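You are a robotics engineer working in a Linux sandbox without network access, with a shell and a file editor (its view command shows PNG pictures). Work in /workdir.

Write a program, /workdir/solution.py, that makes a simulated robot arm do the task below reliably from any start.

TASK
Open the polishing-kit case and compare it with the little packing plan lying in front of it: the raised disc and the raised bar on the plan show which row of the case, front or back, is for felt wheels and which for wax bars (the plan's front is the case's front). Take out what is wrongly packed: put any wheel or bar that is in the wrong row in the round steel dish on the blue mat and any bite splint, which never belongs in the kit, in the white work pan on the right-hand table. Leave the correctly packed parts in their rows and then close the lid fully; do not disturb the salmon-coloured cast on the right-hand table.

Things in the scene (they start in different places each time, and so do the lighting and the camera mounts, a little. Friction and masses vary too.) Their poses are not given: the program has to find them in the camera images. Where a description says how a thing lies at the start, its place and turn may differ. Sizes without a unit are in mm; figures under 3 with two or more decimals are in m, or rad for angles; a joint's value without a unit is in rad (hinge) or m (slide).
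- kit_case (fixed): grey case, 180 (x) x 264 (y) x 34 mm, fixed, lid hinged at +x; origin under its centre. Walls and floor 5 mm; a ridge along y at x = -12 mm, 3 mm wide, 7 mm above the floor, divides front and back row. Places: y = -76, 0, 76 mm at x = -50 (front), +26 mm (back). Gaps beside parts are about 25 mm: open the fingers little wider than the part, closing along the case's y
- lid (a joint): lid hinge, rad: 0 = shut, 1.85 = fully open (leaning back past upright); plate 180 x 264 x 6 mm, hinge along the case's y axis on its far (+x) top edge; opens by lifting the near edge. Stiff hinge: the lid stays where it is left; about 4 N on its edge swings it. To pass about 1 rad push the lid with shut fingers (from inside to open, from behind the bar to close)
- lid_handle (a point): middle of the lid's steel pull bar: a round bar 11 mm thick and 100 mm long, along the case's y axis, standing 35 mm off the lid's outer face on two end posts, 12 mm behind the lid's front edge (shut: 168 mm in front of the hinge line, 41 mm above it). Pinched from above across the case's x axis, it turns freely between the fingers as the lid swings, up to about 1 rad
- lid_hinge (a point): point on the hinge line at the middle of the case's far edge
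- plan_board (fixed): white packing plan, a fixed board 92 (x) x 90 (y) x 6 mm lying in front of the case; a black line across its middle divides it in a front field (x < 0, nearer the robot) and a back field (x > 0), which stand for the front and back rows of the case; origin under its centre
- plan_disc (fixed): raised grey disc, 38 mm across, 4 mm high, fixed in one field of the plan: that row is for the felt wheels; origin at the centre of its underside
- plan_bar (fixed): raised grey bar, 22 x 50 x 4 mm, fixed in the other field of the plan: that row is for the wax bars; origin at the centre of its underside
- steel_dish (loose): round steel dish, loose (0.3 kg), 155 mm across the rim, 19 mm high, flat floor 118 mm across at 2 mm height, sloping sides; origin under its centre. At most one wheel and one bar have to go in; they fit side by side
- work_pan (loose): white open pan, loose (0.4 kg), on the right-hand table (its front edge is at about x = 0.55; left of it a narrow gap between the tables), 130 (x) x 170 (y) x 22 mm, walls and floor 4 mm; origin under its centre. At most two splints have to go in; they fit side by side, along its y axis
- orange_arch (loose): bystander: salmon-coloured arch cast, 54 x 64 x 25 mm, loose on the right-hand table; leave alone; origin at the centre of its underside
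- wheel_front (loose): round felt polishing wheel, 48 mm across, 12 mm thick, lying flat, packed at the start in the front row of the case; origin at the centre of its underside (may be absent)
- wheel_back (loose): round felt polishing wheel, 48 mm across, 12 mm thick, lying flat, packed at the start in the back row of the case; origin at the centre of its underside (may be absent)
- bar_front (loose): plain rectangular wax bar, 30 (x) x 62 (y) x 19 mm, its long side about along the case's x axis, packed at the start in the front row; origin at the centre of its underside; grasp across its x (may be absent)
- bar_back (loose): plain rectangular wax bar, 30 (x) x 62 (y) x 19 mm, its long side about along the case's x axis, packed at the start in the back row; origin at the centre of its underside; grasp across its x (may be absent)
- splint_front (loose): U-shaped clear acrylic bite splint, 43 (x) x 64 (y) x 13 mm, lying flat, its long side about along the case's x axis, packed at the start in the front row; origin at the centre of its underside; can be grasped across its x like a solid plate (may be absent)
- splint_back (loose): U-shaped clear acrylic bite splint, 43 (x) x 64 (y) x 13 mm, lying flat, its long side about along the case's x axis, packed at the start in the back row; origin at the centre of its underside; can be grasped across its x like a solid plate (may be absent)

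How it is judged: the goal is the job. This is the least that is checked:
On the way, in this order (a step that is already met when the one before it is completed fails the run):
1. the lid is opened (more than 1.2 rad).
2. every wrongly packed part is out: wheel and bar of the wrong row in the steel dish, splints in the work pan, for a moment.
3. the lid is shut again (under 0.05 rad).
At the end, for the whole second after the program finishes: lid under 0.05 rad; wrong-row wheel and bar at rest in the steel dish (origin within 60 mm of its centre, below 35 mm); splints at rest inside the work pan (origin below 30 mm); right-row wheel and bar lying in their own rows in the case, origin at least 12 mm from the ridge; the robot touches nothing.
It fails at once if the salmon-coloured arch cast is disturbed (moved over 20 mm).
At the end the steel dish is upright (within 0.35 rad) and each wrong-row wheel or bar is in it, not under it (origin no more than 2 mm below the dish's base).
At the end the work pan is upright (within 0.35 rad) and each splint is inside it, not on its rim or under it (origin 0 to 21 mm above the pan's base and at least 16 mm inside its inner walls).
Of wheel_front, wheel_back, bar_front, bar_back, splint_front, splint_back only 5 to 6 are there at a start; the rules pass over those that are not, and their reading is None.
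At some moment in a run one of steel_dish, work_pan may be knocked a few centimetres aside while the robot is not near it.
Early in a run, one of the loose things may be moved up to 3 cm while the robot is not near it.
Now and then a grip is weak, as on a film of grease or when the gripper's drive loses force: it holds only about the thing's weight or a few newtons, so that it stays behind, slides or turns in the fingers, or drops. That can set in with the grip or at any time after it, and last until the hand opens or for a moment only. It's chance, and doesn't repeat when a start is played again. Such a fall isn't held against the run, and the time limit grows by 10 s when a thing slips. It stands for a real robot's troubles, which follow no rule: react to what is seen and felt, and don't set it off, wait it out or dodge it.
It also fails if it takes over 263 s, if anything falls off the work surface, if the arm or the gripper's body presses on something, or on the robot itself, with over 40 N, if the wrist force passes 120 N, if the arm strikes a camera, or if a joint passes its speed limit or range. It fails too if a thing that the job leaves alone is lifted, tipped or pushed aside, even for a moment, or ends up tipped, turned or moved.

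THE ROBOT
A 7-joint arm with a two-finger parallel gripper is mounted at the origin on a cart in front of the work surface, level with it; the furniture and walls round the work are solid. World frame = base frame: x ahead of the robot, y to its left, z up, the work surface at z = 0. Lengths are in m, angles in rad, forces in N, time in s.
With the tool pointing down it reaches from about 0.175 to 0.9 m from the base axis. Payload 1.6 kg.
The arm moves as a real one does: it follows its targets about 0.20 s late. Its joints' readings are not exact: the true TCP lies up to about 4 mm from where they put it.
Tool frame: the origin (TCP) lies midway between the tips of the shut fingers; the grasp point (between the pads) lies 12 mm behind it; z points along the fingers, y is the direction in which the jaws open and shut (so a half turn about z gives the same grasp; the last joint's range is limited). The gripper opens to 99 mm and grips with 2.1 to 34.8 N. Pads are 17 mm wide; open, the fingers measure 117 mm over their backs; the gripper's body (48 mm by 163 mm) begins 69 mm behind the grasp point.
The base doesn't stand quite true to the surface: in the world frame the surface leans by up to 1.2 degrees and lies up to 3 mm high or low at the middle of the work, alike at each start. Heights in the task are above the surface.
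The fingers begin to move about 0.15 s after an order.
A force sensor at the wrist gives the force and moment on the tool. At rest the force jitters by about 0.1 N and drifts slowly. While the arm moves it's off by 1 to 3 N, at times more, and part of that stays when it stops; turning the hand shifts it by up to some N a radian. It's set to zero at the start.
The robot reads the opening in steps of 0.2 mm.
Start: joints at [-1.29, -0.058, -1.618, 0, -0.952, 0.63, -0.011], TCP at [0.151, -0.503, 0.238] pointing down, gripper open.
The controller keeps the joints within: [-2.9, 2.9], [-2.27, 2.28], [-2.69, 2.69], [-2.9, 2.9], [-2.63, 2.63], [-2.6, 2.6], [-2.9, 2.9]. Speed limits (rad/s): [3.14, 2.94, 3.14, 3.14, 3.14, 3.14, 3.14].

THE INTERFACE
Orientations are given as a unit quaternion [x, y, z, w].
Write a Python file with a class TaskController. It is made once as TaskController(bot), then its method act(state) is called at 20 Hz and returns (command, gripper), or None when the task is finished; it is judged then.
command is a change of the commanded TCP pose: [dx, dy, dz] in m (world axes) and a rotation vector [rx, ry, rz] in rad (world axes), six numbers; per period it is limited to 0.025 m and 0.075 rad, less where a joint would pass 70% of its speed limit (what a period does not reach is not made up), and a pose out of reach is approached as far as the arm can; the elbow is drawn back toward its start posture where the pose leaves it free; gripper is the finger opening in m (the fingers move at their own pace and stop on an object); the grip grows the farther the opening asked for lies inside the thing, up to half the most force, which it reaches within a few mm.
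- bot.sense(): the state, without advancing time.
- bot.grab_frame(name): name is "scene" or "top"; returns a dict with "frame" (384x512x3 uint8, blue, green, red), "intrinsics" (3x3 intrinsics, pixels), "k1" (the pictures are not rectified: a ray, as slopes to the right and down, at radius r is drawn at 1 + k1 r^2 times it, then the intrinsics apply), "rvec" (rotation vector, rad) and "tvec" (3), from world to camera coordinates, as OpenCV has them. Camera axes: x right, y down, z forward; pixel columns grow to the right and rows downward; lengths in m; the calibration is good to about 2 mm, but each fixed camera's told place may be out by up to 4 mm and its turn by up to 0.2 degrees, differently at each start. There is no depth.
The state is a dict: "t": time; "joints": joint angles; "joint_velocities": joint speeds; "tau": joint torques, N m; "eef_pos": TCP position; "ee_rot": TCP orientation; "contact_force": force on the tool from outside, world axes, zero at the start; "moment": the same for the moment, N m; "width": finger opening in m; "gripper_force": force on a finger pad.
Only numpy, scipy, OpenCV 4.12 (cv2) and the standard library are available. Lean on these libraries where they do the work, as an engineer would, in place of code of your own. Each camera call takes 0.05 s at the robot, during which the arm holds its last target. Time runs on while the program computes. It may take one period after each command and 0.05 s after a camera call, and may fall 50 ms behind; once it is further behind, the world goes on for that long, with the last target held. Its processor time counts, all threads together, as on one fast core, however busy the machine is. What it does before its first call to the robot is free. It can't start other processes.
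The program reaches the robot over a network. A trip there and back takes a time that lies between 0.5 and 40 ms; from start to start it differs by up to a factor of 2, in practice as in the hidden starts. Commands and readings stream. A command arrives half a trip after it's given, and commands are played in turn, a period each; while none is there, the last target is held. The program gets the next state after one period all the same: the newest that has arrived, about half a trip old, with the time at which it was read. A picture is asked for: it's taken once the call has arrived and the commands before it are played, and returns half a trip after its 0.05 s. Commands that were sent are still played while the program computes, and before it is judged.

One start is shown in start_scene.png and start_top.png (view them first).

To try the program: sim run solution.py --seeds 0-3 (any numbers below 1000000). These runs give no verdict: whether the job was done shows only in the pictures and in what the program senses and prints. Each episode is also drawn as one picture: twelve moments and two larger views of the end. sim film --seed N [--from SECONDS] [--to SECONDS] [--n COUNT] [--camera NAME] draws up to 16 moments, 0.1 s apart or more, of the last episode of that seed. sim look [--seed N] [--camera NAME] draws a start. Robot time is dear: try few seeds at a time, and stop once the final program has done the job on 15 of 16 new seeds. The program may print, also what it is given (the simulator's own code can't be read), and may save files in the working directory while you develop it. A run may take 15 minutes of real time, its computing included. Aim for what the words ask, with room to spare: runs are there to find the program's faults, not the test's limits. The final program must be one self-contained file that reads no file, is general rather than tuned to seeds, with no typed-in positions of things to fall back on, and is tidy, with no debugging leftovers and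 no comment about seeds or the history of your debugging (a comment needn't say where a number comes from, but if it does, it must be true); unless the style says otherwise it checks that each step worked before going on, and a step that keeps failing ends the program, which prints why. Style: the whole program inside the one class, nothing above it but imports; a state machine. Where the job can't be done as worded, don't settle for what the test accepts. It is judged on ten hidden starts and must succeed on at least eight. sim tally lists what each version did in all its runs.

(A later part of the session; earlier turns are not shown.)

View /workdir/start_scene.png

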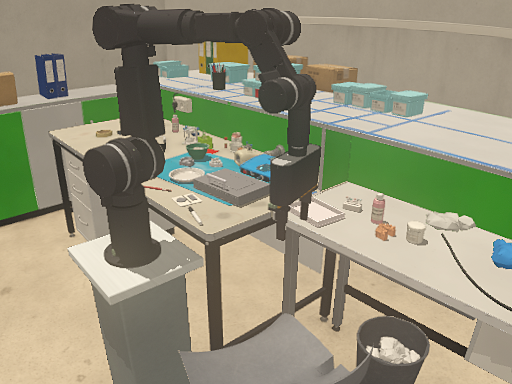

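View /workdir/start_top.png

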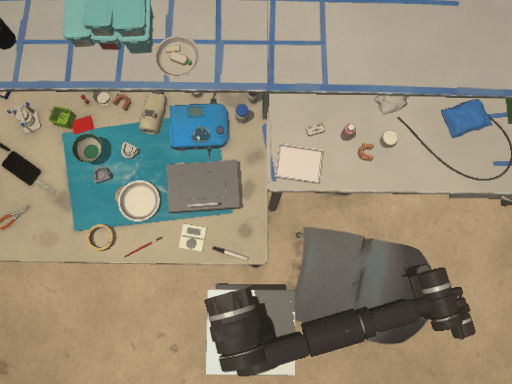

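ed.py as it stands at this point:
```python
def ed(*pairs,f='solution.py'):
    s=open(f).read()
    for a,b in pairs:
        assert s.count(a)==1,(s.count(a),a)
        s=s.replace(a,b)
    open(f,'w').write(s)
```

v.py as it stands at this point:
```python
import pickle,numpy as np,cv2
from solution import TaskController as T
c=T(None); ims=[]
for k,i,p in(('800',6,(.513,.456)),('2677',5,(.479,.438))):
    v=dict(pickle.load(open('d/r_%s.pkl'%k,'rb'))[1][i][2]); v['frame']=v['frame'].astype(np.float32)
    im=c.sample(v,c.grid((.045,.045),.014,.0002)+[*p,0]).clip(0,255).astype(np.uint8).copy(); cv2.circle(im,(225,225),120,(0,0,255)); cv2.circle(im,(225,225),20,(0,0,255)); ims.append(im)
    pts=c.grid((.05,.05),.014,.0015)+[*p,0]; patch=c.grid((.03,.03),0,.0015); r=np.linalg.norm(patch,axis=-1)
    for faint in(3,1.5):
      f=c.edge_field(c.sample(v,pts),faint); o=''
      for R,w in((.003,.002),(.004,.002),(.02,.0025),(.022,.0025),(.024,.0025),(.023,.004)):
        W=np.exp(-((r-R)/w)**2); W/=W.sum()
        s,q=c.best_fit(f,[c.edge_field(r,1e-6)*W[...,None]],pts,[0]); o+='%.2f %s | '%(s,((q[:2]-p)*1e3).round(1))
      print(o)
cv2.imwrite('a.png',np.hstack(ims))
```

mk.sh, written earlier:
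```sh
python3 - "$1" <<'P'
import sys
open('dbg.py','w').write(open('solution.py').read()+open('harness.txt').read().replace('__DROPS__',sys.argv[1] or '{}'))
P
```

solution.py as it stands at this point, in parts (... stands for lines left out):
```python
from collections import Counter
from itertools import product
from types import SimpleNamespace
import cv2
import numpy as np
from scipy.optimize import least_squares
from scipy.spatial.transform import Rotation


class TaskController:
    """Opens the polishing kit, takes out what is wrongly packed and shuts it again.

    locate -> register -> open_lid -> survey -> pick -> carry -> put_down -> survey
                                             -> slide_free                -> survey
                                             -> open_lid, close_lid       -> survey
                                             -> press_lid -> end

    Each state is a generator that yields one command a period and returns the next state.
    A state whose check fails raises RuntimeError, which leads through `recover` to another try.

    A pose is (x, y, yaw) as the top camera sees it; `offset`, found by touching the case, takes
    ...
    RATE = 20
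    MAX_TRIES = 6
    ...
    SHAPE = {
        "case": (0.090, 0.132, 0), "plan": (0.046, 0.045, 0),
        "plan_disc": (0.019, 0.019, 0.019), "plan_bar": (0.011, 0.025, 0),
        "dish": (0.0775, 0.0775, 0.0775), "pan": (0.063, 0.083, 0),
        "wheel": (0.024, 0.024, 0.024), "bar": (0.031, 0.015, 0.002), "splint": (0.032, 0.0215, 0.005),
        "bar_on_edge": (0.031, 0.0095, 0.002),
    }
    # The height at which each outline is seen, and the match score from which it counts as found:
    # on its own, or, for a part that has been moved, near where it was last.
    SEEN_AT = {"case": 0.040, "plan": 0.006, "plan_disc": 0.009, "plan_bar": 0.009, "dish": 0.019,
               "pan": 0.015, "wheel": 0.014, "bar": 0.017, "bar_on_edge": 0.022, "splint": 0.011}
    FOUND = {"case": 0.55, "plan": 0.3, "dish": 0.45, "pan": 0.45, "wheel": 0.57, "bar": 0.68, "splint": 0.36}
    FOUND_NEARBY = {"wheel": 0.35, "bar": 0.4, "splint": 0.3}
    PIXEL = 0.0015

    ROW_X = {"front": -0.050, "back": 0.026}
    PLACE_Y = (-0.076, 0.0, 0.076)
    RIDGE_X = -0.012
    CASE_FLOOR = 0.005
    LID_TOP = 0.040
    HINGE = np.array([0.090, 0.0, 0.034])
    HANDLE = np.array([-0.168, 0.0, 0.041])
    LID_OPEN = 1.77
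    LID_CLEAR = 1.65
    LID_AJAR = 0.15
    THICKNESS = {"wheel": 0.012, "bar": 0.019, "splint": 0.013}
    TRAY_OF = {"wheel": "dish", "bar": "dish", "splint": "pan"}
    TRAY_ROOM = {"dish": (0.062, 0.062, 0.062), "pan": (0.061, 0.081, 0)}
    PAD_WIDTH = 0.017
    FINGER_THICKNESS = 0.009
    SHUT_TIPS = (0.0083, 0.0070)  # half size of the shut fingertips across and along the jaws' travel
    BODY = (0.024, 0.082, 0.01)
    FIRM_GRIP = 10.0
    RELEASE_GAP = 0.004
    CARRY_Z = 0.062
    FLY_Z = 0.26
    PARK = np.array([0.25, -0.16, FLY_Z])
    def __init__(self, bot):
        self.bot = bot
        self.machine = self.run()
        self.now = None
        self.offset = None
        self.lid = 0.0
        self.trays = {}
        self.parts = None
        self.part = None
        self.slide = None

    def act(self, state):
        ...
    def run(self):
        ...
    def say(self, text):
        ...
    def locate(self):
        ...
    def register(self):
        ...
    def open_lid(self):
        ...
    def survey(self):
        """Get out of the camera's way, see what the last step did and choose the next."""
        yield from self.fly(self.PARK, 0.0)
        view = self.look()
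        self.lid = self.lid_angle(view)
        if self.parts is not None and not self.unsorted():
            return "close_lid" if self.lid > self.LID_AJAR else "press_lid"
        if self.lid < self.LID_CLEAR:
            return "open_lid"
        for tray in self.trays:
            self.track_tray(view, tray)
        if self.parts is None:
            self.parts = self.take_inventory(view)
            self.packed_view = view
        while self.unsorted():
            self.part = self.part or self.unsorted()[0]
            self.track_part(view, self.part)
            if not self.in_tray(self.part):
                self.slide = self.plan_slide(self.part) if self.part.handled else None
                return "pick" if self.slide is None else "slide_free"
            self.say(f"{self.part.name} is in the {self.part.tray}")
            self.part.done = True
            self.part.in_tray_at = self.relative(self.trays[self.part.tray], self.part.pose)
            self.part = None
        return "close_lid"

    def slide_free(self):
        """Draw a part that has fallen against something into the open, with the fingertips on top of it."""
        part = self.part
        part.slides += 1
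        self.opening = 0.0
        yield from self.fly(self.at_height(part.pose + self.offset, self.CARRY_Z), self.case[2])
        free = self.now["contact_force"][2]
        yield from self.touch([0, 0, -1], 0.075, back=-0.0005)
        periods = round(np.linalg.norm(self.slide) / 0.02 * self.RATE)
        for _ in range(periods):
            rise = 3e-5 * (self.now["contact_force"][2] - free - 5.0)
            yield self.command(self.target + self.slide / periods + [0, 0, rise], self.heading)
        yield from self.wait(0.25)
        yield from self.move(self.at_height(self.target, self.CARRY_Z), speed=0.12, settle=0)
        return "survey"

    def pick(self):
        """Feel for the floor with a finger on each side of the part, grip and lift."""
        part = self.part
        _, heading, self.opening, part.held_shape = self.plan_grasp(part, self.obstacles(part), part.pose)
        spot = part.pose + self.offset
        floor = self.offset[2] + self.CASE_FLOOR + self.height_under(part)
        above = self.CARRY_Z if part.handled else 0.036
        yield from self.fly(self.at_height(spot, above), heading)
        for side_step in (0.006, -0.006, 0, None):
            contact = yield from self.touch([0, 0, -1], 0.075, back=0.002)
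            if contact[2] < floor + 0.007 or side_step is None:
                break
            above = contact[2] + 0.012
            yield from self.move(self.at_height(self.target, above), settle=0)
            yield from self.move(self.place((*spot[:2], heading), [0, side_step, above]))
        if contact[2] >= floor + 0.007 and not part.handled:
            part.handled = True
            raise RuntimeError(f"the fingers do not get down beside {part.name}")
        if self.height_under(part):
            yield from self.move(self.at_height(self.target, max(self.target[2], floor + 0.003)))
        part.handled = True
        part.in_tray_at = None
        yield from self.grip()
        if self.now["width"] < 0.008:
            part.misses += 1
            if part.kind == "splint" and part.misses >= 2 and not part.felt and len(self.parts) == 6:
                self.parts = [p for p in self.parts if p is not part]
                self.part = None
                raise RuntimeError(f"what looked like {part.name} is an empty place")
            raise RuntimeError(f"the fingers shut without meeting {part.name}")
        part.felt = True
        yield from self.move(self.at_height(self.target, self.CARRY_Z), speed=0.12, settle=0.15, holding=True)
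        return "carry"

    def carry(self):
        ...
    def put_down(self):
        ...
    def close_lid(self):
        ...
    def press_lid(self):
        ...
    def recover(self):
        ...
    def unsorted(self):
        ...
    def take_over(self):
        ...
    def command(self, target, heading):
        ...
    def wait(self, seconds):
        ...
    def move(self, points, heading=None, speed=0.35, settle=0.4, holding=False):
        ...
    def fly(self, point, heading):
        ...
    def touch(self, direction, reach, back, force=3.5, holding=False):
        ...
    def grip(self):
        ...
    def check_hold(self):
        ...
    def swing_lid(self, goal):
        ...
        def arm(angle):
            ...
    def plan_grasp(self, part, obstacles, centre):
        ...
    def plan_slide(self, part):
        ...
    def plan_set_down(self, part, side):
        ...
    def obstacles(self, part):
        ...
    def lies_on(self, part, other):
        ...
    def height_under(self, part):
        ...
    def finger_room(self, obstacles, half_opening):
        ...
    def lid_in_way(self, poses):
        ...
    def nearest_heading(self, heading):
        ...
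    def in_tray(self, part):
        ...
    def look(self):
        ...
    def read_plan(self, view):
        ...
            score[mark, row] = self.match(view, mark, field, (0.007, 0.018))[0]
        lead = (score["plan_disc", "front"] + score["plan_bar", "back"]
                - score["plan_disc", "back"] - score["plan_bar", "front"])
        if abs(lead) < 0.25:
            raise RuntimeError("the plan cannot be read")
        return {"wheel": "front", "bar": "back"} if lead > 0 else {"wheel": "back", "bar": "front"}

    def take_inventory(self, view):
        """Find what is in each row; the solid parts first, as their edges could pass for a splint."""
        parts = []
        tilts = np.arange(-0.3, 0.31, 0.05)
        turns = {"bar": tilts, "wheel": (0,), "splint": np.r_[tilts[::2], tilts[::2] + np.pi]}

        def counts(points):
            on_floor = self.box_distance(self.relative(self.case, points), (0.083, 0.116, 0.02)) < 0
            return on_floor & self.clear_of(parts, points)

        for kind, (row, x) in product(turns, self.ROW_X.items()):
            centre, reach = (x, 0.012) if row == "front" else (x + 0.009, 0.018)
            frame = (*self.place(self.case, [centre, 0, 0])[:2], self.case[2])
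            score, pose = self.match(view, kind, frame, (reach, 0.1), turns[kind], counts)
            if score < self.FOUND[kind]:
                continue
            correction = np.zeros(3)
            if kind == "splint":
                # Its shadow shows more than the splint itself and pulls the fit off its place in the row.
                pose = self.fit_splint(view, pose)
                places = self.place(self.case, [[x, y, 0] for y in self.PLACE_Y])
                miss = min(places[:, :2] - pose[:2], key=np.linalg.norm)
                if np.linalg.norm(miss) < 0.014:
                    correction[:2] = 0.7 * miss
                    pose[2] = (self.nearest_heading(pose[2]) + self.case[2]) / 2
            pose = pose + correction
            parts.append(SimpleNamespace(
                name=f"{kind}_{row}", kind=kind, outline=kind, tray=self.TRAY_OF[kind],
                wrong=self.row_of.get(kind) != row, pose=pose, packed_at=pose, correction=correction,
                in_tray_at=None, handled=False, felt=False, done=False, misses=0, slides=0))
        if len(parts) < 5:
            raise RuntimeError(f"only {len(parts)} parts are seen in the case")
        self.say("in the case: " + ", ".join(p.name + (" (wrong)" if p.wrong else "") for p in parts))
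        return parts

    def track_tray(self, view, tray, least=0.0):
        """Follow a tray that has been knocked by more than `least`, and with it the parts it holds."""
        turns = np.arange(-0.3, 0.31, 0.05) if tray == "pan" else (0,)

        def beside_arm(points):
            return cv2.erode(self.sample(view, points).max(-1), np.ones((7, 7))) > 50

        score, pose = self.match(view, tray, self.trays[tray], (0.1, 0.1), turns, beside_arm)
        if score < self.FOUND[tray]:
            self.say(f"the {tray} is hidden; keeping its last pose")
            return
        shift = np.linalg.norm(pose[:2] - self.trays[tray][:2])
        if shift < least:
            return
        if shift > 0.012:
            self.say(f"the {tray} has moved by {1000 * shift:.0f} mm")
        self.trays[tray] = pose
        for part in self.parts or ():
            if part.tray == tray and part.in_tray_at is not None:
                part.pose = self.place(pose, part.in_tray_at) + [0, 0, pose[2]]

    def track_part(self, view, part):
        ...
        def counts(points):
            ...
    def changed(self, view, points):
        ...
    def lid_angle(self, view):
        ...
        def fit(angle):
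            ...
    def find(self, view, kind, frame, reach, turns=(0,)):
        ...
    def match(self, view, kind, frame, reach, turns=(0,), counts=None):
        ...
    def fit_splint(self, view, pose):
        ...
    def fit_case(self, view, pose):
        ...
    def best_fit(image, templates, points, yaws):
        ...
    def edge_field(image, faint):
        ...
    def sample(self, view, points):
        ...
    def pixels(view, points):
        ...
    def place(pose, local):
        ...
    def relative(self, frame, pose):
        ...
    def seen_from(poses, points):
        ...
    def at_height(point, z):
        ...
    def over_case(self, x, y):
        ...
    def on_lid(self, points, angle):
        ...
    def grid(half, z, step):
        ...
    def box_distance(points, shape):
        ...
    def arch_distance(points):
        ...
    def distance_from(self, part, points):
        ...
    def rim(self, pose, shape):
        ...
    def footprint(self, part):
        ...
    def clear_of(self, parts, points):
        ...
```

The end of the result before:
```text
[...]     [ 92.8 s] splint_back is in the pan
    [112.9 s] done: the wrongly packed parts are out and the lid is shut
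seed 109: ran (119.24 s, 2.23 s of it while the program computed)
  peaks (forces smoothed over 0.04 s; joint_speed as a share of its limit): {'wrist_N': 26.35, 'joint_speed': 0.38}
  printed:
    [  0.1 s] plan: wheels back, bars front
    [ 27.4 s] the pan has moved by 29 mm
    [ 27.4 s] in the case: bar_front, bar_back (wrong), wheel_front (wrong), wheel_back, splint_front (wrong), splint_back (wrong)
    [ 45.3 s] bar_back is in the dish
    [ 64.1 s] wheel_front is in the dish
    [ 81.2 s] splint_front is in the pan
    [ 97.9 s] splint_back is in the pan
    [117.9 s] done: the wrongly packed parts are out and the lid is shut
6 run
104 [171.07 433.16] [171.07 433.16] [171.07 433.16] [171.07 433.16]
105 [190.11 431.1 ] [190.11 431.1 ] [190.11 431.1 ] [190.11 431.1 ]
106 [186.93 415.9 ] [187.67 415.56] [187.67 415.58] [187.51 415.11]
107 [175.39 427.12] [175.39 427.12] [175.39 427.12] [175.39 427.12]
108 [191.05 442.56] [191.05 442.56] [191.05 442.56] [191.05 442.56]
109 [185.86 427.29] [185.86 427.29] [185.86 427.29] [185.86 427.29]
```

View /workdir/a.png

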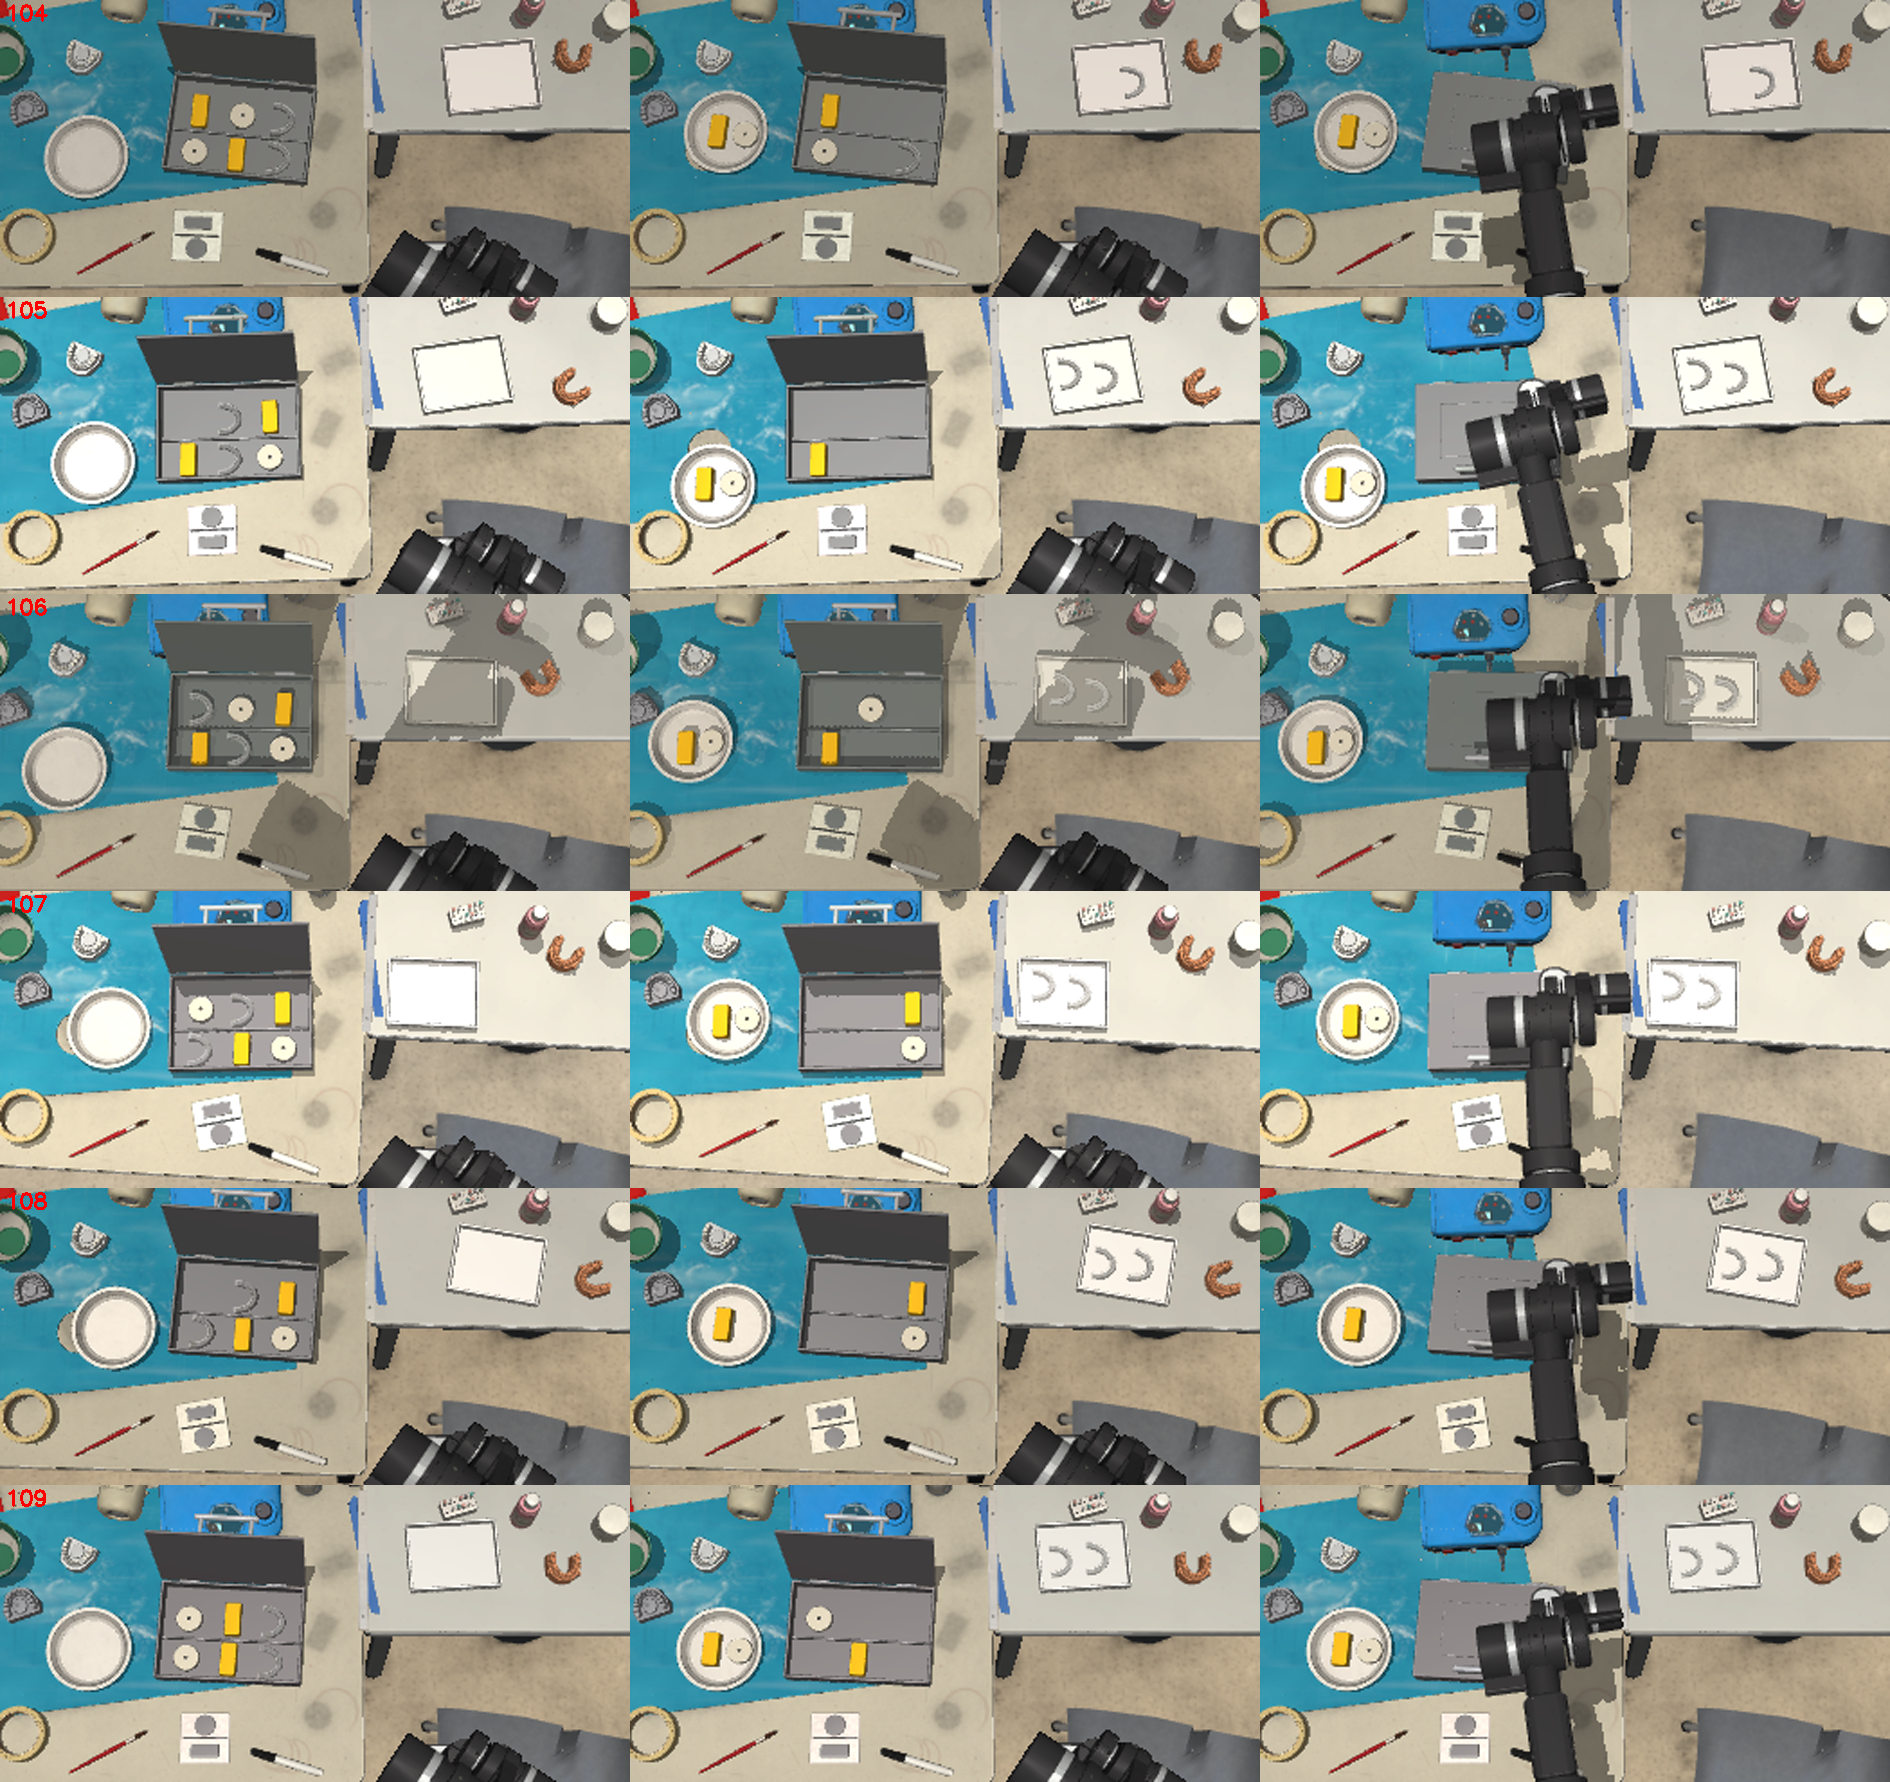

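```bash
cd /workdir; python3 - <<'E'
from ed import ed
s=open('solution.py').read()
cut=lambda a,b:s[s.index(a):s.index(b)]
ed((cut('    def take_inventory(','    def track_tray('),
'''    def take_inventory(self, view):
        """The wheels and bars in each row, and a possible splint for each other place, likeliest first."""
        solid, possible = [], []
        tilts = np.arange(-0.3, 0.31, 0.05)

        def counts(points):
            on_floor = self.box_distance(self.relative(self.case, points), (0.083, 0.116, 0.02)) < 0
            return on_floor & self.clear_of(solid, points)

        def in_case(x, y):
            return self.place(self.case, [x, y, self.case[2]])

        for (kind, turns), (row, x) in product((("bar", tilts), ("wheel", (0,))), self.ROW_X.items()):
            score, pose = self.match(view, kind, in_case(x, 0), (0.03, 0.1), turns, counts)
            if score > self.FOUND[kind]:
                solid.append(self.new_part(kind, row, pose))
        if len(solid) < 3:
            raise RuntimeError(f"only {len(solid)} wheels and bars are seen in the case")

        turns = np.r_[tilts[::2], tilts[::2] + np.pi]
        for (row, x), y in product(self.ROW_X.items(), self.PLACE_Y):
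            place = in_case(x, y)
            if any(p.row == row and abs(self.relative(place, p.pose)[1]) < 0.038 for p in solid):
                continue
            score, pose = self.match(view, "splint", place, (0.024, 0.024), turns, counts)
            pose = self.fit_splint(view, pose)
            splint = self.new_part("splint", row, np.array([*pose[:2], self.nearest_heading(pose[2])]))
            miss = place - splint.pose
            if np.linalg.norm(miss[:2]) < 0.014:
                # Its shadow shows more than the splint itself and pulls the fit off its place in the row.
                splint.correction[:2] = 0.7 * miss[:2]
                splint.pose += 0.7 * miss
            elif score < self.CLEARLY_A_SPLINT:
                splint.pose += miss
            possible.append((score, splint))
        return solid + [splint for _, splint in sorted(possible, key=lambda entry: -entry[0])]

    def new_part(self, kind, row, pose):
        return SimpleNamespace(
            name=f"{kind}_{row}", kind=kind, row=row, outline=kind, tray=self.TRAY_OF[kind],
            wrong=self.row_of.get(kind) != row, pose=pose, packed_at=None, correction=np.zeros(3),
            in_tray_at=None, handled=False, done=False, slides=0)

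'''),
('''            self.parts = self.take_inventory(view)
            self.packed_view = view
''','''            self.candidates = self.take_inventory(view)
            self.packed_view = view
            return "feel_splints"
'''),
('''    def slide_free(self):''','''    def feel_splints(self):
        """A clear splint can escape the camera, so feel whether each place that could hold one does."""
        parts = []
        self.opening = 0.0
        for part in self.candidates:
            if any(p.name == part.name for p in parts):
                continue
            if part.kind == "splint":
                spot = part.pose + self.offset
                if self.target[2] > self.CARRY_Z + 0.01:
                    yield from self.fly(self.at_height(spot, 0.036), self.case[2])
                else:
                    yield from self.move([self.at_height(spot, self.CARRY_Z), self.at_height(spot, 0.036)])
                contact = yield from self.touch([0, 0, -1], 0.045, back=0.003)
                yield from self.move(self.at_height(self.target, self.CARRY_Z), settle=0)
                if contact[2] - self.offset[2] < self.CASE_FLOOR + 0.005:
                    continue
            part.packed_at = part.pose
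            parts.append(part)
        if len(parts) < 5:
            raise RuntimeError(f"only {len(parts)} parts are found in the case")
        self.parts = parts
        self.say("in the case: " + ", ".join(p.name + (" (wrong)" if p.wrong else "") for p in parts))
        return "survey"

    def slide_free(self):'''),
(cut('            part.misses += 1\n            if part.kind == "splint" and','            raise RuntimeError(f"the fingers shut without'),''),
('        part.felt = True\n',''),
('        self.parts = None\n','        self.candidates = None\n        self.parts = None\n'),
('    PIXEL = 0.0015','    CLEARLY_A_SPLINT = 0.45\n    PIXEL = 0.0015'),
('''                                             -> slide_free                -> survey
''','''                                             -> feel_splints, slide_free  -> survey
'''))
ed(("survey slide_free","survey feel_splints slide_free"),("if s.parts and (k not in s.trays or r[0]<.6)","if s.offset is not None and (k not in s.trays or r[0]<.6)"),f='harness.txt')
E
cat > off3.py <<'E'
import pickle,glob,numpy as np
from solution import TaskController as T
np.set_printoptions(precision=3,suppress=True,linewidth=200)
class T2(T):
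    def match(s,v,k,*a,**kw):
        r=T.match(s,v,k,*a,**kw); print(' %s %.2f'%(k[0],r[0]),end=''); return r
for f in sorted(glob.glob('d/r_*')):
    log,views=pickle.load(open(f,'rb'))
    t,st,v,snap,name=[w for w in views if w[1]=='survey' and w[3]['parts'] is None][-1]
    c=T2(None); c.__dict__.update(snap); v=dict(v); v['frame']=v['frame'].astype(np.float32)
    print(f,end=''); print('\n   ',[(p.name,str(c.relative(c.case,p.pose))) for p in c.take_inventory(v) if p.kind=='splint'])
E
python3 off3.py; sh mk.sh; sim run dbg.py --seeds 104,106 | grep -v 'grip 10.6\|lid 1.77\|lid 0.01'
```

```text
d/r_104.pkl b 0.89 b 0.91 w 0.93 w 0.26 s 0.63 s 0.14 s 0.54
    [('splint_front', '[-0.051  0.075  0.06 ]'), ('splint_back', '[ 0.026  0.076 -0.015]'), ('splint_back', '[0.026 0.    0.   ]')]
d/r_20179.pkl b 0.90 b 0.90 w 0.93 w 0.94 s 0.62 s 0.56
    [('splint_front', '[-0.051 -0.077  0.06 ]'), ('splint_back', '[ 0.025  0.076 -0.015]')]
d/r_24735.pkl b 0.87 b 0.87 w 0.90 w 0.92 s 0.52 s 0.64
    [('splint_back', '[ 0.026  0.076 -0.045]'), ('splint_front', '[-0.051 -0.001  0.03 ]')]
d/r_2677.pkl b 0.88 b 0.91 w 0.92 w 0.95 s 0.56 s 0.66
    [('splint_back', '[ 0.027 -0.075  0.   ]'), ('splint_front', '[-0.049  0.078  0.   ]')]
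d/r_28635.pkl b 0.81 b 0.90 w 0.88 w 0.90 s 0.60 s 0.57
    [('splint_front', '[-0.051  0.074  0.015]'), ('splint_back', '[ 0.025  0.076 -0.   ]')]
d/r_5497.pkl b 0.90 b 0.89 w 0.90 w 0.37 s 0.55 s 0.12 s 0.43
    [('splint_front', '[-0.05   0.076  0.015]'), ('splint_back', '[ 0.026 -0.    -0.015]'), ('splint_back', '[ 0.026 -0.076 -0.   ]')]
d/r_800.pkl b 0.90 b 0.89 w 0.90 w 0.91 s 0.48 s 0.60
    [('splint_back', '[ 0.026 -0.076 -0.   ]'), ('splint_front', '[-0.051 -0.    -0.   ]')]
d/r_9447.pkl b 0.87 b 0.90 w 0.91 w 0.90 s 0.71 s 0.13
    [('splint_front', '[-0.05   0.073 -0.09 ]'), ('splint_back', '[ 0.026 -0.076  0.   ]')]
seed 104: ran (129.86 s, 2.29 s of it while the program computed)
  peaks (forces smoothed over 0.04 s; joint_speed as a share of its limit): {'wrist_N': 26.16, 'joint_speed': 0.38}
  printed:
    [  0.1 s] plan: wheels front, bars back
          match survey bar 0.87 [ 0.47   0.182 -0.063]
          match survey bar 0.91 [ 0.552  0.249 -0.063]
          match survey wheel 0.92 [ 0.477  0.258 -0.113]
          match survey wheel 0.9 [ 0.543  0.17  -0.113]
          match survey splint 0.32 [0.459 0.109 3.029]
          match survey splint 0.48 [0.538 0.096 3.129]
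          touch feel_splints 17.3 w 0.5
          touch feel_splints 17.2 w 0.5
    [ 35.3 s] in the case: bar_front (wrong), bar_back, wheel_front, wheel_back (wrong), splint_back (wrong), splint_front (wrong)
    [ 37.8 s] the dish has moved by 49 mm
          touch pick 3.8 w 56.1
          grip 30.3 mm 17.4 N
          touch put_down -0.0 w 30.3
          match survey bar 0.89 [ 0.514  0.454 -0.113]
          match survey bar_on_edge 0.56 [ 0.513  0.457 -0.113]
    [ 55.4 s] bar_front is in the dish
          touch pick 4.0 w 67.9
          grip 43.5 mm 17.4 N
          touch put_down 0.3 w 43.5
          match survey wheel 0.62 [0.51  0.407 1.458]
    [ 74.8 s] wheel_back is in the dish
          touch pick 4.8 w 66.9
          grip 41.3 mm 17.3 N
          touch put_down 6.7 w 41.3
          match survey splint 0.67 [ 0.601 -0.313  3.372]
    [ 91.9 s] splint_back is in the pan
          touch pick 4.6 w 68.9
          grip 41.3 mm 17.3 N
          touch put_down 5.9 w 41.3
          match survey splint 0.7 [ 0.579 -0.246  3.242]
    [108.7 s] splint_front is in the pan
          touch press_lid 40.0 w 0.5
    [128.6 s] done: the wrongly packed parts are out and the lid is shut
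    file 8850
seed 106: ran (133.73 s, 2.23 s of it while the program computed)
  peaks (forces smoothed over 0.04 s; joint_speed as a share of its limit): {'wrist_N': 25.05, 'joint_speed': 0.38}
  printed:
    [  0.1 s] plan: wheels back, bars front
          match survey bar 0.85 [0.493 0.214 0.02 ]
          match survey bar 0.9 [ 0.568  0.061 -0.03 ]
          match survey wheel 0.94 [ 0.493  0.062 -0.03 ]
          match survey wheel 0.94 [ 0.567  0.141 -0.03 ]
          match survey splint 0.66 [0.497 0.137 3.212]
          match survey splint 0.68 [0.574 0.211 3.012]
          touch feel_splints 15.7 w 0.5
          touch feel_splints 16.3 w 0.5
    [ 36.1 s] in the case: bar_front, bar_back (wrong), wheel_front (wrong), wheel_back, splint_back (wrong), splint_front (wrong)
          touch pick 4.7 w 54.1
          grip 30.3 mm 17.4 N
    [ 45.7 s] the dish has moved by 53 mm
          touch put_down -0.8 w 30.3
          match survey bar 0.88 [ 0.506  0.486 -0.03 ]
          match survey bar_on_edge 0.66 [ 0.504  0.487 -0.03 ]
    [ 57.5 s] bar_back is in the dish
          touch pick 4.6 w 62.0
          grip 43.8 mm 17.4 N
          touch put_down -0.4 w 43.8
          match survey wheel 0.67 [0.507 0.434 1.541]
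    [ 77.4 s] wheel_front is in the dish
          touch pick 3.2 w 64.9
          grip 41.1 mm 17.3 N
          touch put_down 5.8 w 41.1
          match survey splint 0.54 [ 0.603 -0.281  2.961]
    [ 95.2 s] splint_back is in the pan
          touch pick 3.8 w 68.9
          grip 41.3 mm 17.1 N
          touch put_down 5.1 w 41.3
          match survey splint 0.58 [ 0.603 -0.219  2.83 ]
    [112.2 s] splint_front is in the pan
          touch press_lid 40.0 w 0.5
    [132.4 s] done: the wrongly packed parts are out and the lid is shut
    file 29536
seed 104 drawn, picture: /workdir/pics/film_36_104.png
seed 106 drawn, picture: /workdir/pics/film_36_106.png
2 run
```

```bash
cd /workdir; cat > v.py <<'E'
import pickle,numpy as np,cv2
from solution import TaskController as T
np.set_printoptions(precision=3,suppress=True)
log,views=pickle.load(open('d/r_8850.pkl','rb'))
F=lambda v:dict(v,frame=v['frame'].astype(np.float32))
S=[w for w in views if w[1]=='survey']
class T2(T):
    def match(s,v,k,*a,**kw):
        r=T.match(s,v,k,*a,**kw); print(' %s %.2f'%(k,r[0]),r[1],end=''); return r
full,empty=F(S[1][2]),F(S[-2][2])
for name in('splint_front','splint_back'):
  for ref,moved in((full,0),(empty,1)):
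    c=T2(None); c.__dict__.update(pickle.loads(pickle.dumps(S[1][3]))); c.packed_view=ref; p=[q for q in c.parts if q.name==name][0]; p.handled=True
    if moved: p.packed_at=p.pose+[1,0,0]
    print(name,moved,p.pose,end='')
    try: c.track_part(full,p); print(' ->',p.pose)
    except RuntimeError as e: print(e)
c=T2(None); c.__dict__.update(S[-2][3]); c.packed_view=full; p=[q for q in c.parts if q.name=='splint_front'][0]; p.pose=p.packed_at; p.done=False; print('absent',end='')
try: c.track_part(empty,p); print(p.pose)
except RuntimeError as e: print(e)
im=c.sample(full,c.place(c.case,c.grid((.1,.14),.012,.0005)))[::-1,::-1]; print(np.median(im.reshape(-1,3),0))
cv2.imwrite('a.png',((im-np.median(im))*3+128).clip(0,255).astype(np.uint8))
E
python3 v.py
```

View /workdir/a.png

```text
splint_front 0 [ 0.462  0.106 -0.098] splint 0.45 [0.454 0.106 2.913] -> [0.461 0.106 3.013]
splint_front 1 [ 0.462  0.106 -0.098] splint 0.44 [0.456 0.106 2.913] -> [0.461 0.106 3.013]
splint_back 0 [ 0.538  0.097 -0.113] splint 0.44 [0.539 0.096 3.16 ] -> [0.538 0.099 3.06 ]
splint_back 1 [ 0.538  0.097 -0.113] splint 0.45 [0.537 0.096 3.029] -> [0.537 0.097 3.029]
absent splint 0.22 [0.474 0.107 5.662] splint 0.69 [ 0.579 -0.246  3.306][ 0.579 -0.245  3.556]
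[131.653 135.509 133.981]
```

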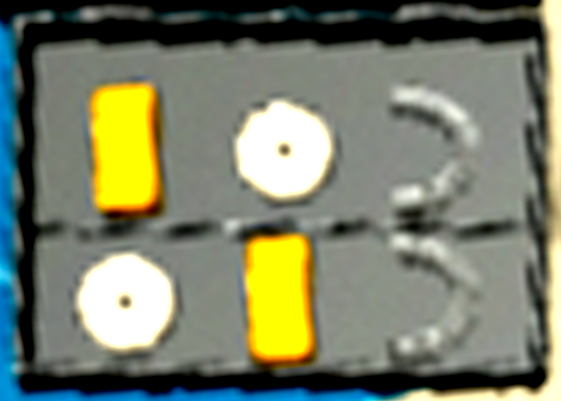

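```bash
cd /workdir; awk 'length>120{print FNR": "$0}' solution.py; sed -n '10,92p;215,262p;345,500p' solution.py; python3 - <<'E'
import re
s=open('solution.py').read()
for n in set(re.findall(r'def (\w+)',s))|set(re.findall(r'(?m)^    ([A-Z_]+) =',s)):
    if len(re.findall(r'\b'+n+r'\b',s))<2: print('unused',n)
E
```

```text
482:         merit = np.minimum(room, 0.011) + 0.02 * (side * local[:, 1] - np.abs(local[:, 0])) - 0.001 * np.abs(local[:, 2])

class TaskController:
    """Opens the polishing kit, takes out what is wrongly packed and shuts it again.

    locate -> register -> open_lid -> survey -> pick -> carry -> put_down -> survey
                                             -> feel_splints, slide_free  -> survey
                                             -> open_lid, close_lid       -> survey
                                             -> press_lid -> end

    Each state is a generator that yields one command a period and returns the next state.
    A state whose check fails raises RuntimeError, which leads through `recover` to another try.

    A pose is (x, y, yaw) as the top camera sees it; `offset`, found by touching the case, takes
    camera positions to the arm's. The hand points down; at heading 0 its jaws close along y.
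    """

    RATE = 20
    MAX_TRIES = 6

    # Outlines as rounded boxes: half length (x), half width (y), corner radius.
    SHAPE = {
        "case": (0.090, 0.132, 0), "plan": (0.046, 0.045, 0),
        "plan_disc": (0.019, 0.019, 0.019), "plan_bar": (0.011, 0.025, 0),
        "dish": (0.0775, 0.0775, 0.0775), "pan": (0.063, 0.083, 0),
        "wheel": (0.024, 0.024, 0.024), "bar": (0.031, 0.015, 0.002), "splint": (0.032, 0.0215, 0.005),
        "bar_on_edge": (0.031, 0.0095, 0.002),
    }
    # The height at which each outline is seen, and the match score from which it counts as found:
    # on its own, or, for a part that has been moved, near where it was last.
    SEEN_AT = {"case": 0.040, "plan": 0.006, "plan_disc": 0.009, "plan_bar": 0.009, "dish": 0.019,
               "pan": 0.015, "wheel": 0.014, "bar": 0.017, "bar_on_edge": 0.022, "splint": 0.011}
    FOUND = {"case": 0.55, "plan": 0.3, "dish": 0.45, "pan": 0.45, "wheel": 0.57, "bar": 0.68, "splint": 0.36}
    FOUND_NEARBY = {"wheel": 0.35, "bar": 0.4, "splint": 0.3}
    CLEARLY_A_SPLINT = 0.45
    PIXEL = 0.0015

    ROW_X = {"front": -0.050, "back": 0.026}
    PLACE_Y = (-0.076, 0.0, 0.076)
    RIDGE_X = -0.012
    CASE_FLOOR = 0.005
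    LID_TOP = 0.040
    HINGE = np.array([0.090, 0.0, 0.034])
    HANDLE = np.array([-0.168, 0.0, 0.041])
    LID_OPEN = 1.77
    LID_CLEAR = 1.65
    LID_AJAR = 0.15

    THICKNESS = {"wheel": 0.012, "bar": 0.019, "splint": 0.013}
    TRAY_OF = {"wheel": "dish", "bar": "dish", "splint": "pan"}
    TRAY_ROOM = {"dish": (0.062, 0.062, 0.062), "pan": (0.061, 0.081, 0)}

    PAD_WIDTH = 0.017
    FINGER_THICKNESS = 0.009
    SHUT_TIPS = (0.0083, 0.0070)  # half size of the shut fingertips across and along the jaws' travel
    BODY = (0.024, 0.082, 0.01)
    FIRM_GRIP = 10.0
    RELEASE_GAP = 0.004
    CARRY_Z = 0.062
    FLY_Z = 0.26
    PARK = np.array([0.25, -0.16, FLY_Z])

    def __init__(self, bot):
        self.bot = bot
        self.machine = self.run()
        self.now = None
        self.offset = None
        self.lid = 0.0
        self.trays = {}
        self.candidates = None
        self.parts = None
        self.part = None
        self.slide = None

    def act(self, state):
        self.now = state
        return next(self.machine, None)

    def run(self):
        self.take_over()
        self.opening = self.now["width"]
        tries = Counter()
        state, why = "locate", "the camera shows that it has not worked"
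        while state:
        yield from self.wait(0.25)
        yield from self.move(self.at_height(self.target, self.CARRY_Z), speed=0.12, settle=0)
        return "survey"

    def pick(self):
        """Feel for the floor with a finger on each side of the part, grip and lift."""
        part = self.part
        _, heading, self.opening, part.held_shape = self.plan_grasp(part, self.obstacles(part), part.pose)
        spot = part.pose + self.offset
        floor = self.offset[2] + self.CASE_FLOOR + self.height_under(part)
        above = self.CARRY_Z if part.handled else 0.036
        yield from self.fly(self.at_height(spot, above), heading)
        for side_step in (0.006, -0.006, 0, None):
            contact = yield from self.touch([0, 0, -1], 0.075, back=0.002)
            if contact[2] < floor + 0.007 or side_step is None:
                break
            above = contact[2] + 0.012
            yield from self.move(self.at_height(self.target, above), settle=0)
            yield from self.move(self.place((*spot[:2], heading), [0, side_step, above]))
        if contact[2] >= floor + 0.007 and not part.handled:
            part.handled = True
            raise RuntimeError(f"the fingers do not get down beside {part.name}")
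        if self.height_under(part):
            yield from self.move(self.at_height(self.target, max(self.target[2], floor + 0.003)))
        part.handled = True
        part.in_tray_at = None
        yield from self.grip()
        if self.now["width"] < 0.008:
            raise RuntimeError(f"the fingers shut without meeting {part.name}")
        yield from self.move(self.at_height(self.target, self.CARRY_Z), speed=0.12, settle=0.15, holding=True)
        return "carry"

    def carry(self):
        """Take the part low over the tables and past the lid, with a fresh look at its tray."""
        part = self.part
        side = 1 if self.relative(self.case, self.trays[part.tray])[1] > 0 else -1
        x, y, _ = self.relative(self.case, self.target - self.offset)
        square = self.nearest_heading(self.case[2])
        self.track_tray(self.look(), part.tray, least=0.012)
        goal = self.plan_set_down(part, side)
        spot = self.at_height(goal + self.offset, self.CARRY_Z)
        route = []
        if side * y < 0.23:
            if abs(self.heading - square) > 0.2:
                yield from self.move(self.over_case(min(x, 0), y), settle=0, holding=True)
                yield from self.move(self.target, square, settle=0, holding=True)
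            if part.tray == "pan":
                route = [self.over_case(0.04, min(y, -0.16)), self.over_case(0.065, -0.235)]
            if holding:
                self.check_hold()
        if settle >= 0.4 and np.linalg.norm(self.now["eef_pos"] - self.target) > 0.006:
            raise RuntimeError("the arm did not arrive")

    def fly(self, point, heading):
        """Go to a point from above, crossing over higher than the open lid."""
        top = self.FLY_Z if self.lid > self.LID_AJAR else 0.13
        if self.target[2] < top - 0.005:
            yield from self.move(self.at_height(self.target, top), settle=0)
        yield from self.move(self.at_height(point, max(top, point[2])), heading, speed=0.45, settle=0)
        yield from self.move(point)

    def touch(self, direction, reach, back, force=3.5, holding=False):
        """Creep along a direction until something resists, back off, and return the place of contact."""
        direction = np.asarray(direction, float)
        step = 0.016 / self.RATE
        free = np.array(self.now["contact_force"])
        pressed = 0
        for _ in range(round(reach / step)):
            yield self.command(self.target + direction * (0 if pressed else step), self.heading)
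            if holding:
                self.check_hold()
            pressed = pressed + 1 if (free - self.now["contact_force"]) @ direction > force else 0
            if pressed == 2:
                contact = np.array(self.now["eef_pos"])
                depth = (self.target - contact) @ direction
                yield from self.move(self.target - direction * (depth + back), settle=0.25)
                return contact
        raise RuntimeError("nothing was felt where a surface should be")

    def grip(self):
        """Shut the fingers on a thing; if the hold feels weak, let go and take it again."""
        approach = self.opening
        for _ in range(3):
            self.opening = 0.0
            yield from self.wait(0.4)
            for _ in range(15):
                before = self.now["width"]
                yield from self.wait(0.1)
                if abs(before - self.now["width"]) < 0.0003:
                    break
            if self.now["width"] < 0.008 or self.now["gripper_force"] > self.FIRM_GRIP:
                return
            self.say(f"the grip is weak ({self.now['gripper_force']:.1f} N)")
            self.opening = approach
            yield from self.wait(0.5)
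        raise RuntimeError("the grip stays weak")

    def check_hold(self):
        """Raise if the part has left the fingers; until then it is where the hand is."""
        if self.now["width"] < 0.008:
            raise RuntimeError(f"{self.part.name} slipped out of the fingers")
        self.part.pose = np.array([*(self.now["eef_pos"] - self.offset)[:2], self.heading])

    def swing_lid(self, goal):
        """Pinch the pull bar and lead it round the hinge, yielding to forces off its arc.

        The bar rolls toward the fingertips as the lid turns, so it is taken deep between the pads.
        """
        hinge = self.place(self.case, self.HINGE) + self.offset - [0, 0, 0.017]

        def arm(angle):
            return self.place((0, 0, self.case[2]), self.on_lid(self.HANDLE, angle) - self.HINGE)

        self.opening = 0.030
        yield from self.fly(hinge + arm(self.lid), self.case[2] + np.pi / 2)
        free = np.array(self.now["contact_force"])
        yield from self.grip()
        give = np.zeros(3)
        angles = np.linspace(self.lid, goal, int(abs(goal - self.lid) / 0.018) + 2)
        for angle in np.r_[angles, [goal] * 8]:
            if self.now["width"] < 0.006:
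                raise RuntimeError("the pull bar is not between the fingers")
            force = self.now["contact_force"] - free
            if np.linalg.norm(force) > 30:
                raise RuntimeError("the lid resists")
            tangent = arm(angle + np.pi / 2) / np.linalg.norm(self.HANDLE)
            give += 3e-5 * (force - tangent * (force @ tangent))
            self.lid = angle
            yield self.command(hinge + arm(angle) + give, self.heading)
        self.opening = 0.027
        yield from self.wait(0.6)
        yield from self.move(self.target + [0, 0, 0.04], speed=0.12, settle=0)

    # ---------------------------------------------------------------- planning

    def plan_grasp(self, part, obstacles, centre):
        """Room left for the fingers, heading, opening and outline in the hand of the best grasp at `centre`."""
        hx, hy, radius = self.SHAPE[part.outline]
        if part.kind == "wheel":
            ways = [(self.case[2] + turn, (hx, hy, radius)) for turn in np.arange(-4, 4) * np.pi / 8]
        else:
            ways = [(part.pose[2], (hx, hy, radius)), (part.pose[2] + np.pi / 2, (hy, hx, radius))]
        trust = 0.65 if part.kind == "splint" else 1.0
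        options = []
        for heading, shape in ways:
            heading = self.nearest_heading(heading)
            pose = np.array([[*centre[:2], heading]])
            gaps = np.arange(0.004, 0.0131, 0.001)
            local = self.seen_from(pose, obstacles)
            rooms = np.minimum([self.finger_room(local, shape[1] + gap)[0] for gap in gaps], trust * gaps)
            room = rooms.max() - self.lid_in_way(pose)[0]
            merit = min(room, 0.005) + 0.2 * room - 0.001 * abs(heading - self.case[2]) - 0.05 * shape[1]
            options.append((merit, room, heading, 2 * (shape[1] + gaps[rooms.argmax()]), shape))
        return max(options)[1:]

    def plan_slide(self, part):
        """A short, free slide that makes room for the fingers, or None if it is not needed or would not help."""
        obstacles = self.obstacles(part)
        room = self.plan_grasp(part, obstacles, part.pose)[0]
        if room > (0.004 if part.slides == 0 else 0.002) or part.slides >= 4:
            return None
        best, merit = None, room + 0.001
        for length, angle in product((0.015, 0.025, 0.04), np.arange(12) * np.pi / 6):
            slide = self.place((0, 0, self.case[2] + angle), [length, 0, 0])
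            way = part.pose + np.linspace(0, 1, 6)[:, None] * slide
            clearance = self.box_distance(self.seen_from(way, obstacles), self.SHAPE[part.outline]).min(1)
            if clearance.min() > min(clearance[0], 0.003) - 0.001:
                gain = min(self.plan_grasp(part, obstacles, way[-1])[0], 0.007) - 0.03 * length
                if gain > merit:
                    best, merit = slide, gain
        return best

    def plan_set_down(self, part, side):
        """A pose in the tray with room round the part and the fingers, as far to its far side as that allows."""
        tray = self.trays[part.tray]
        frame = (*tray[:2], self.case[2] if part.tray == "dish" else tray[2])
        spots = self.grid((0.04, 0.044), 0, 0.004).reshape(-1, 3)
        turns = (0, np.pi / 4, np.pi / 2, -np.pi / 4) if part.tray == "dish" else (0,)
        local = np.vstack([spots + [0, 0, turn] for turn in turns])
        poses = self.place(frame, local) + [0, 0, frame[2]]
        obstacles = [self.rim(frame, self.TRAY_ROOM[part.tray])]
        obstacles += [self.footprint(p) for p in self.parts if p.done and p.tray == part.tray]
        around = self.seen_from(poses, np.vstack(obstacles))
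        room = np.minimum(self.finger_room(around, part.held_shape[1] + self.RELEASE_GAP),
                          self.box_distance(around, part.held_shape).min(1))
        merit = np.minimum(room, 0.011) + 0.02 * (side * local[:, 1] - np.abs(local[:, 0])) - 0.001 * np.abs(local[:, 2])
        return poses[np.argmax(merit - self.lid_in_way(poses))]

    def obstacles(self, part):
        """Points on the things near a part that could stop a finger, but not the ridge or part it lies on."""
        things = [self.rim(self.case, self.SHAPE["case"]), self.rim(self.case, (0.085, 0.127, 0))]
        things += [self.rim(pose, self.SHAPE[tray]) for tray, pose in self.trays.items()]
        things += [self.footprint(p) for p in self.parts if p is not part and not self.lies_on(part, p)]
        ridge = self.place(self.case, self.grid((0, 0.127), 0, 0.004)[0] + [self.RIDGE_X, 0, 0])
        if self.distance_from(part, ridge).min() > -0.008:
            things.append(ridge)
        points = np.vstack(things)
        reach = self.distance_from(part, points)
        return points[reach < reach.min() + 0.08]

    def lies_on(self, part, other):
        return other is not part and self.distance_from(other, part.pose) < 0

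    def height_under(self, part):
unused act
unused __init__
```

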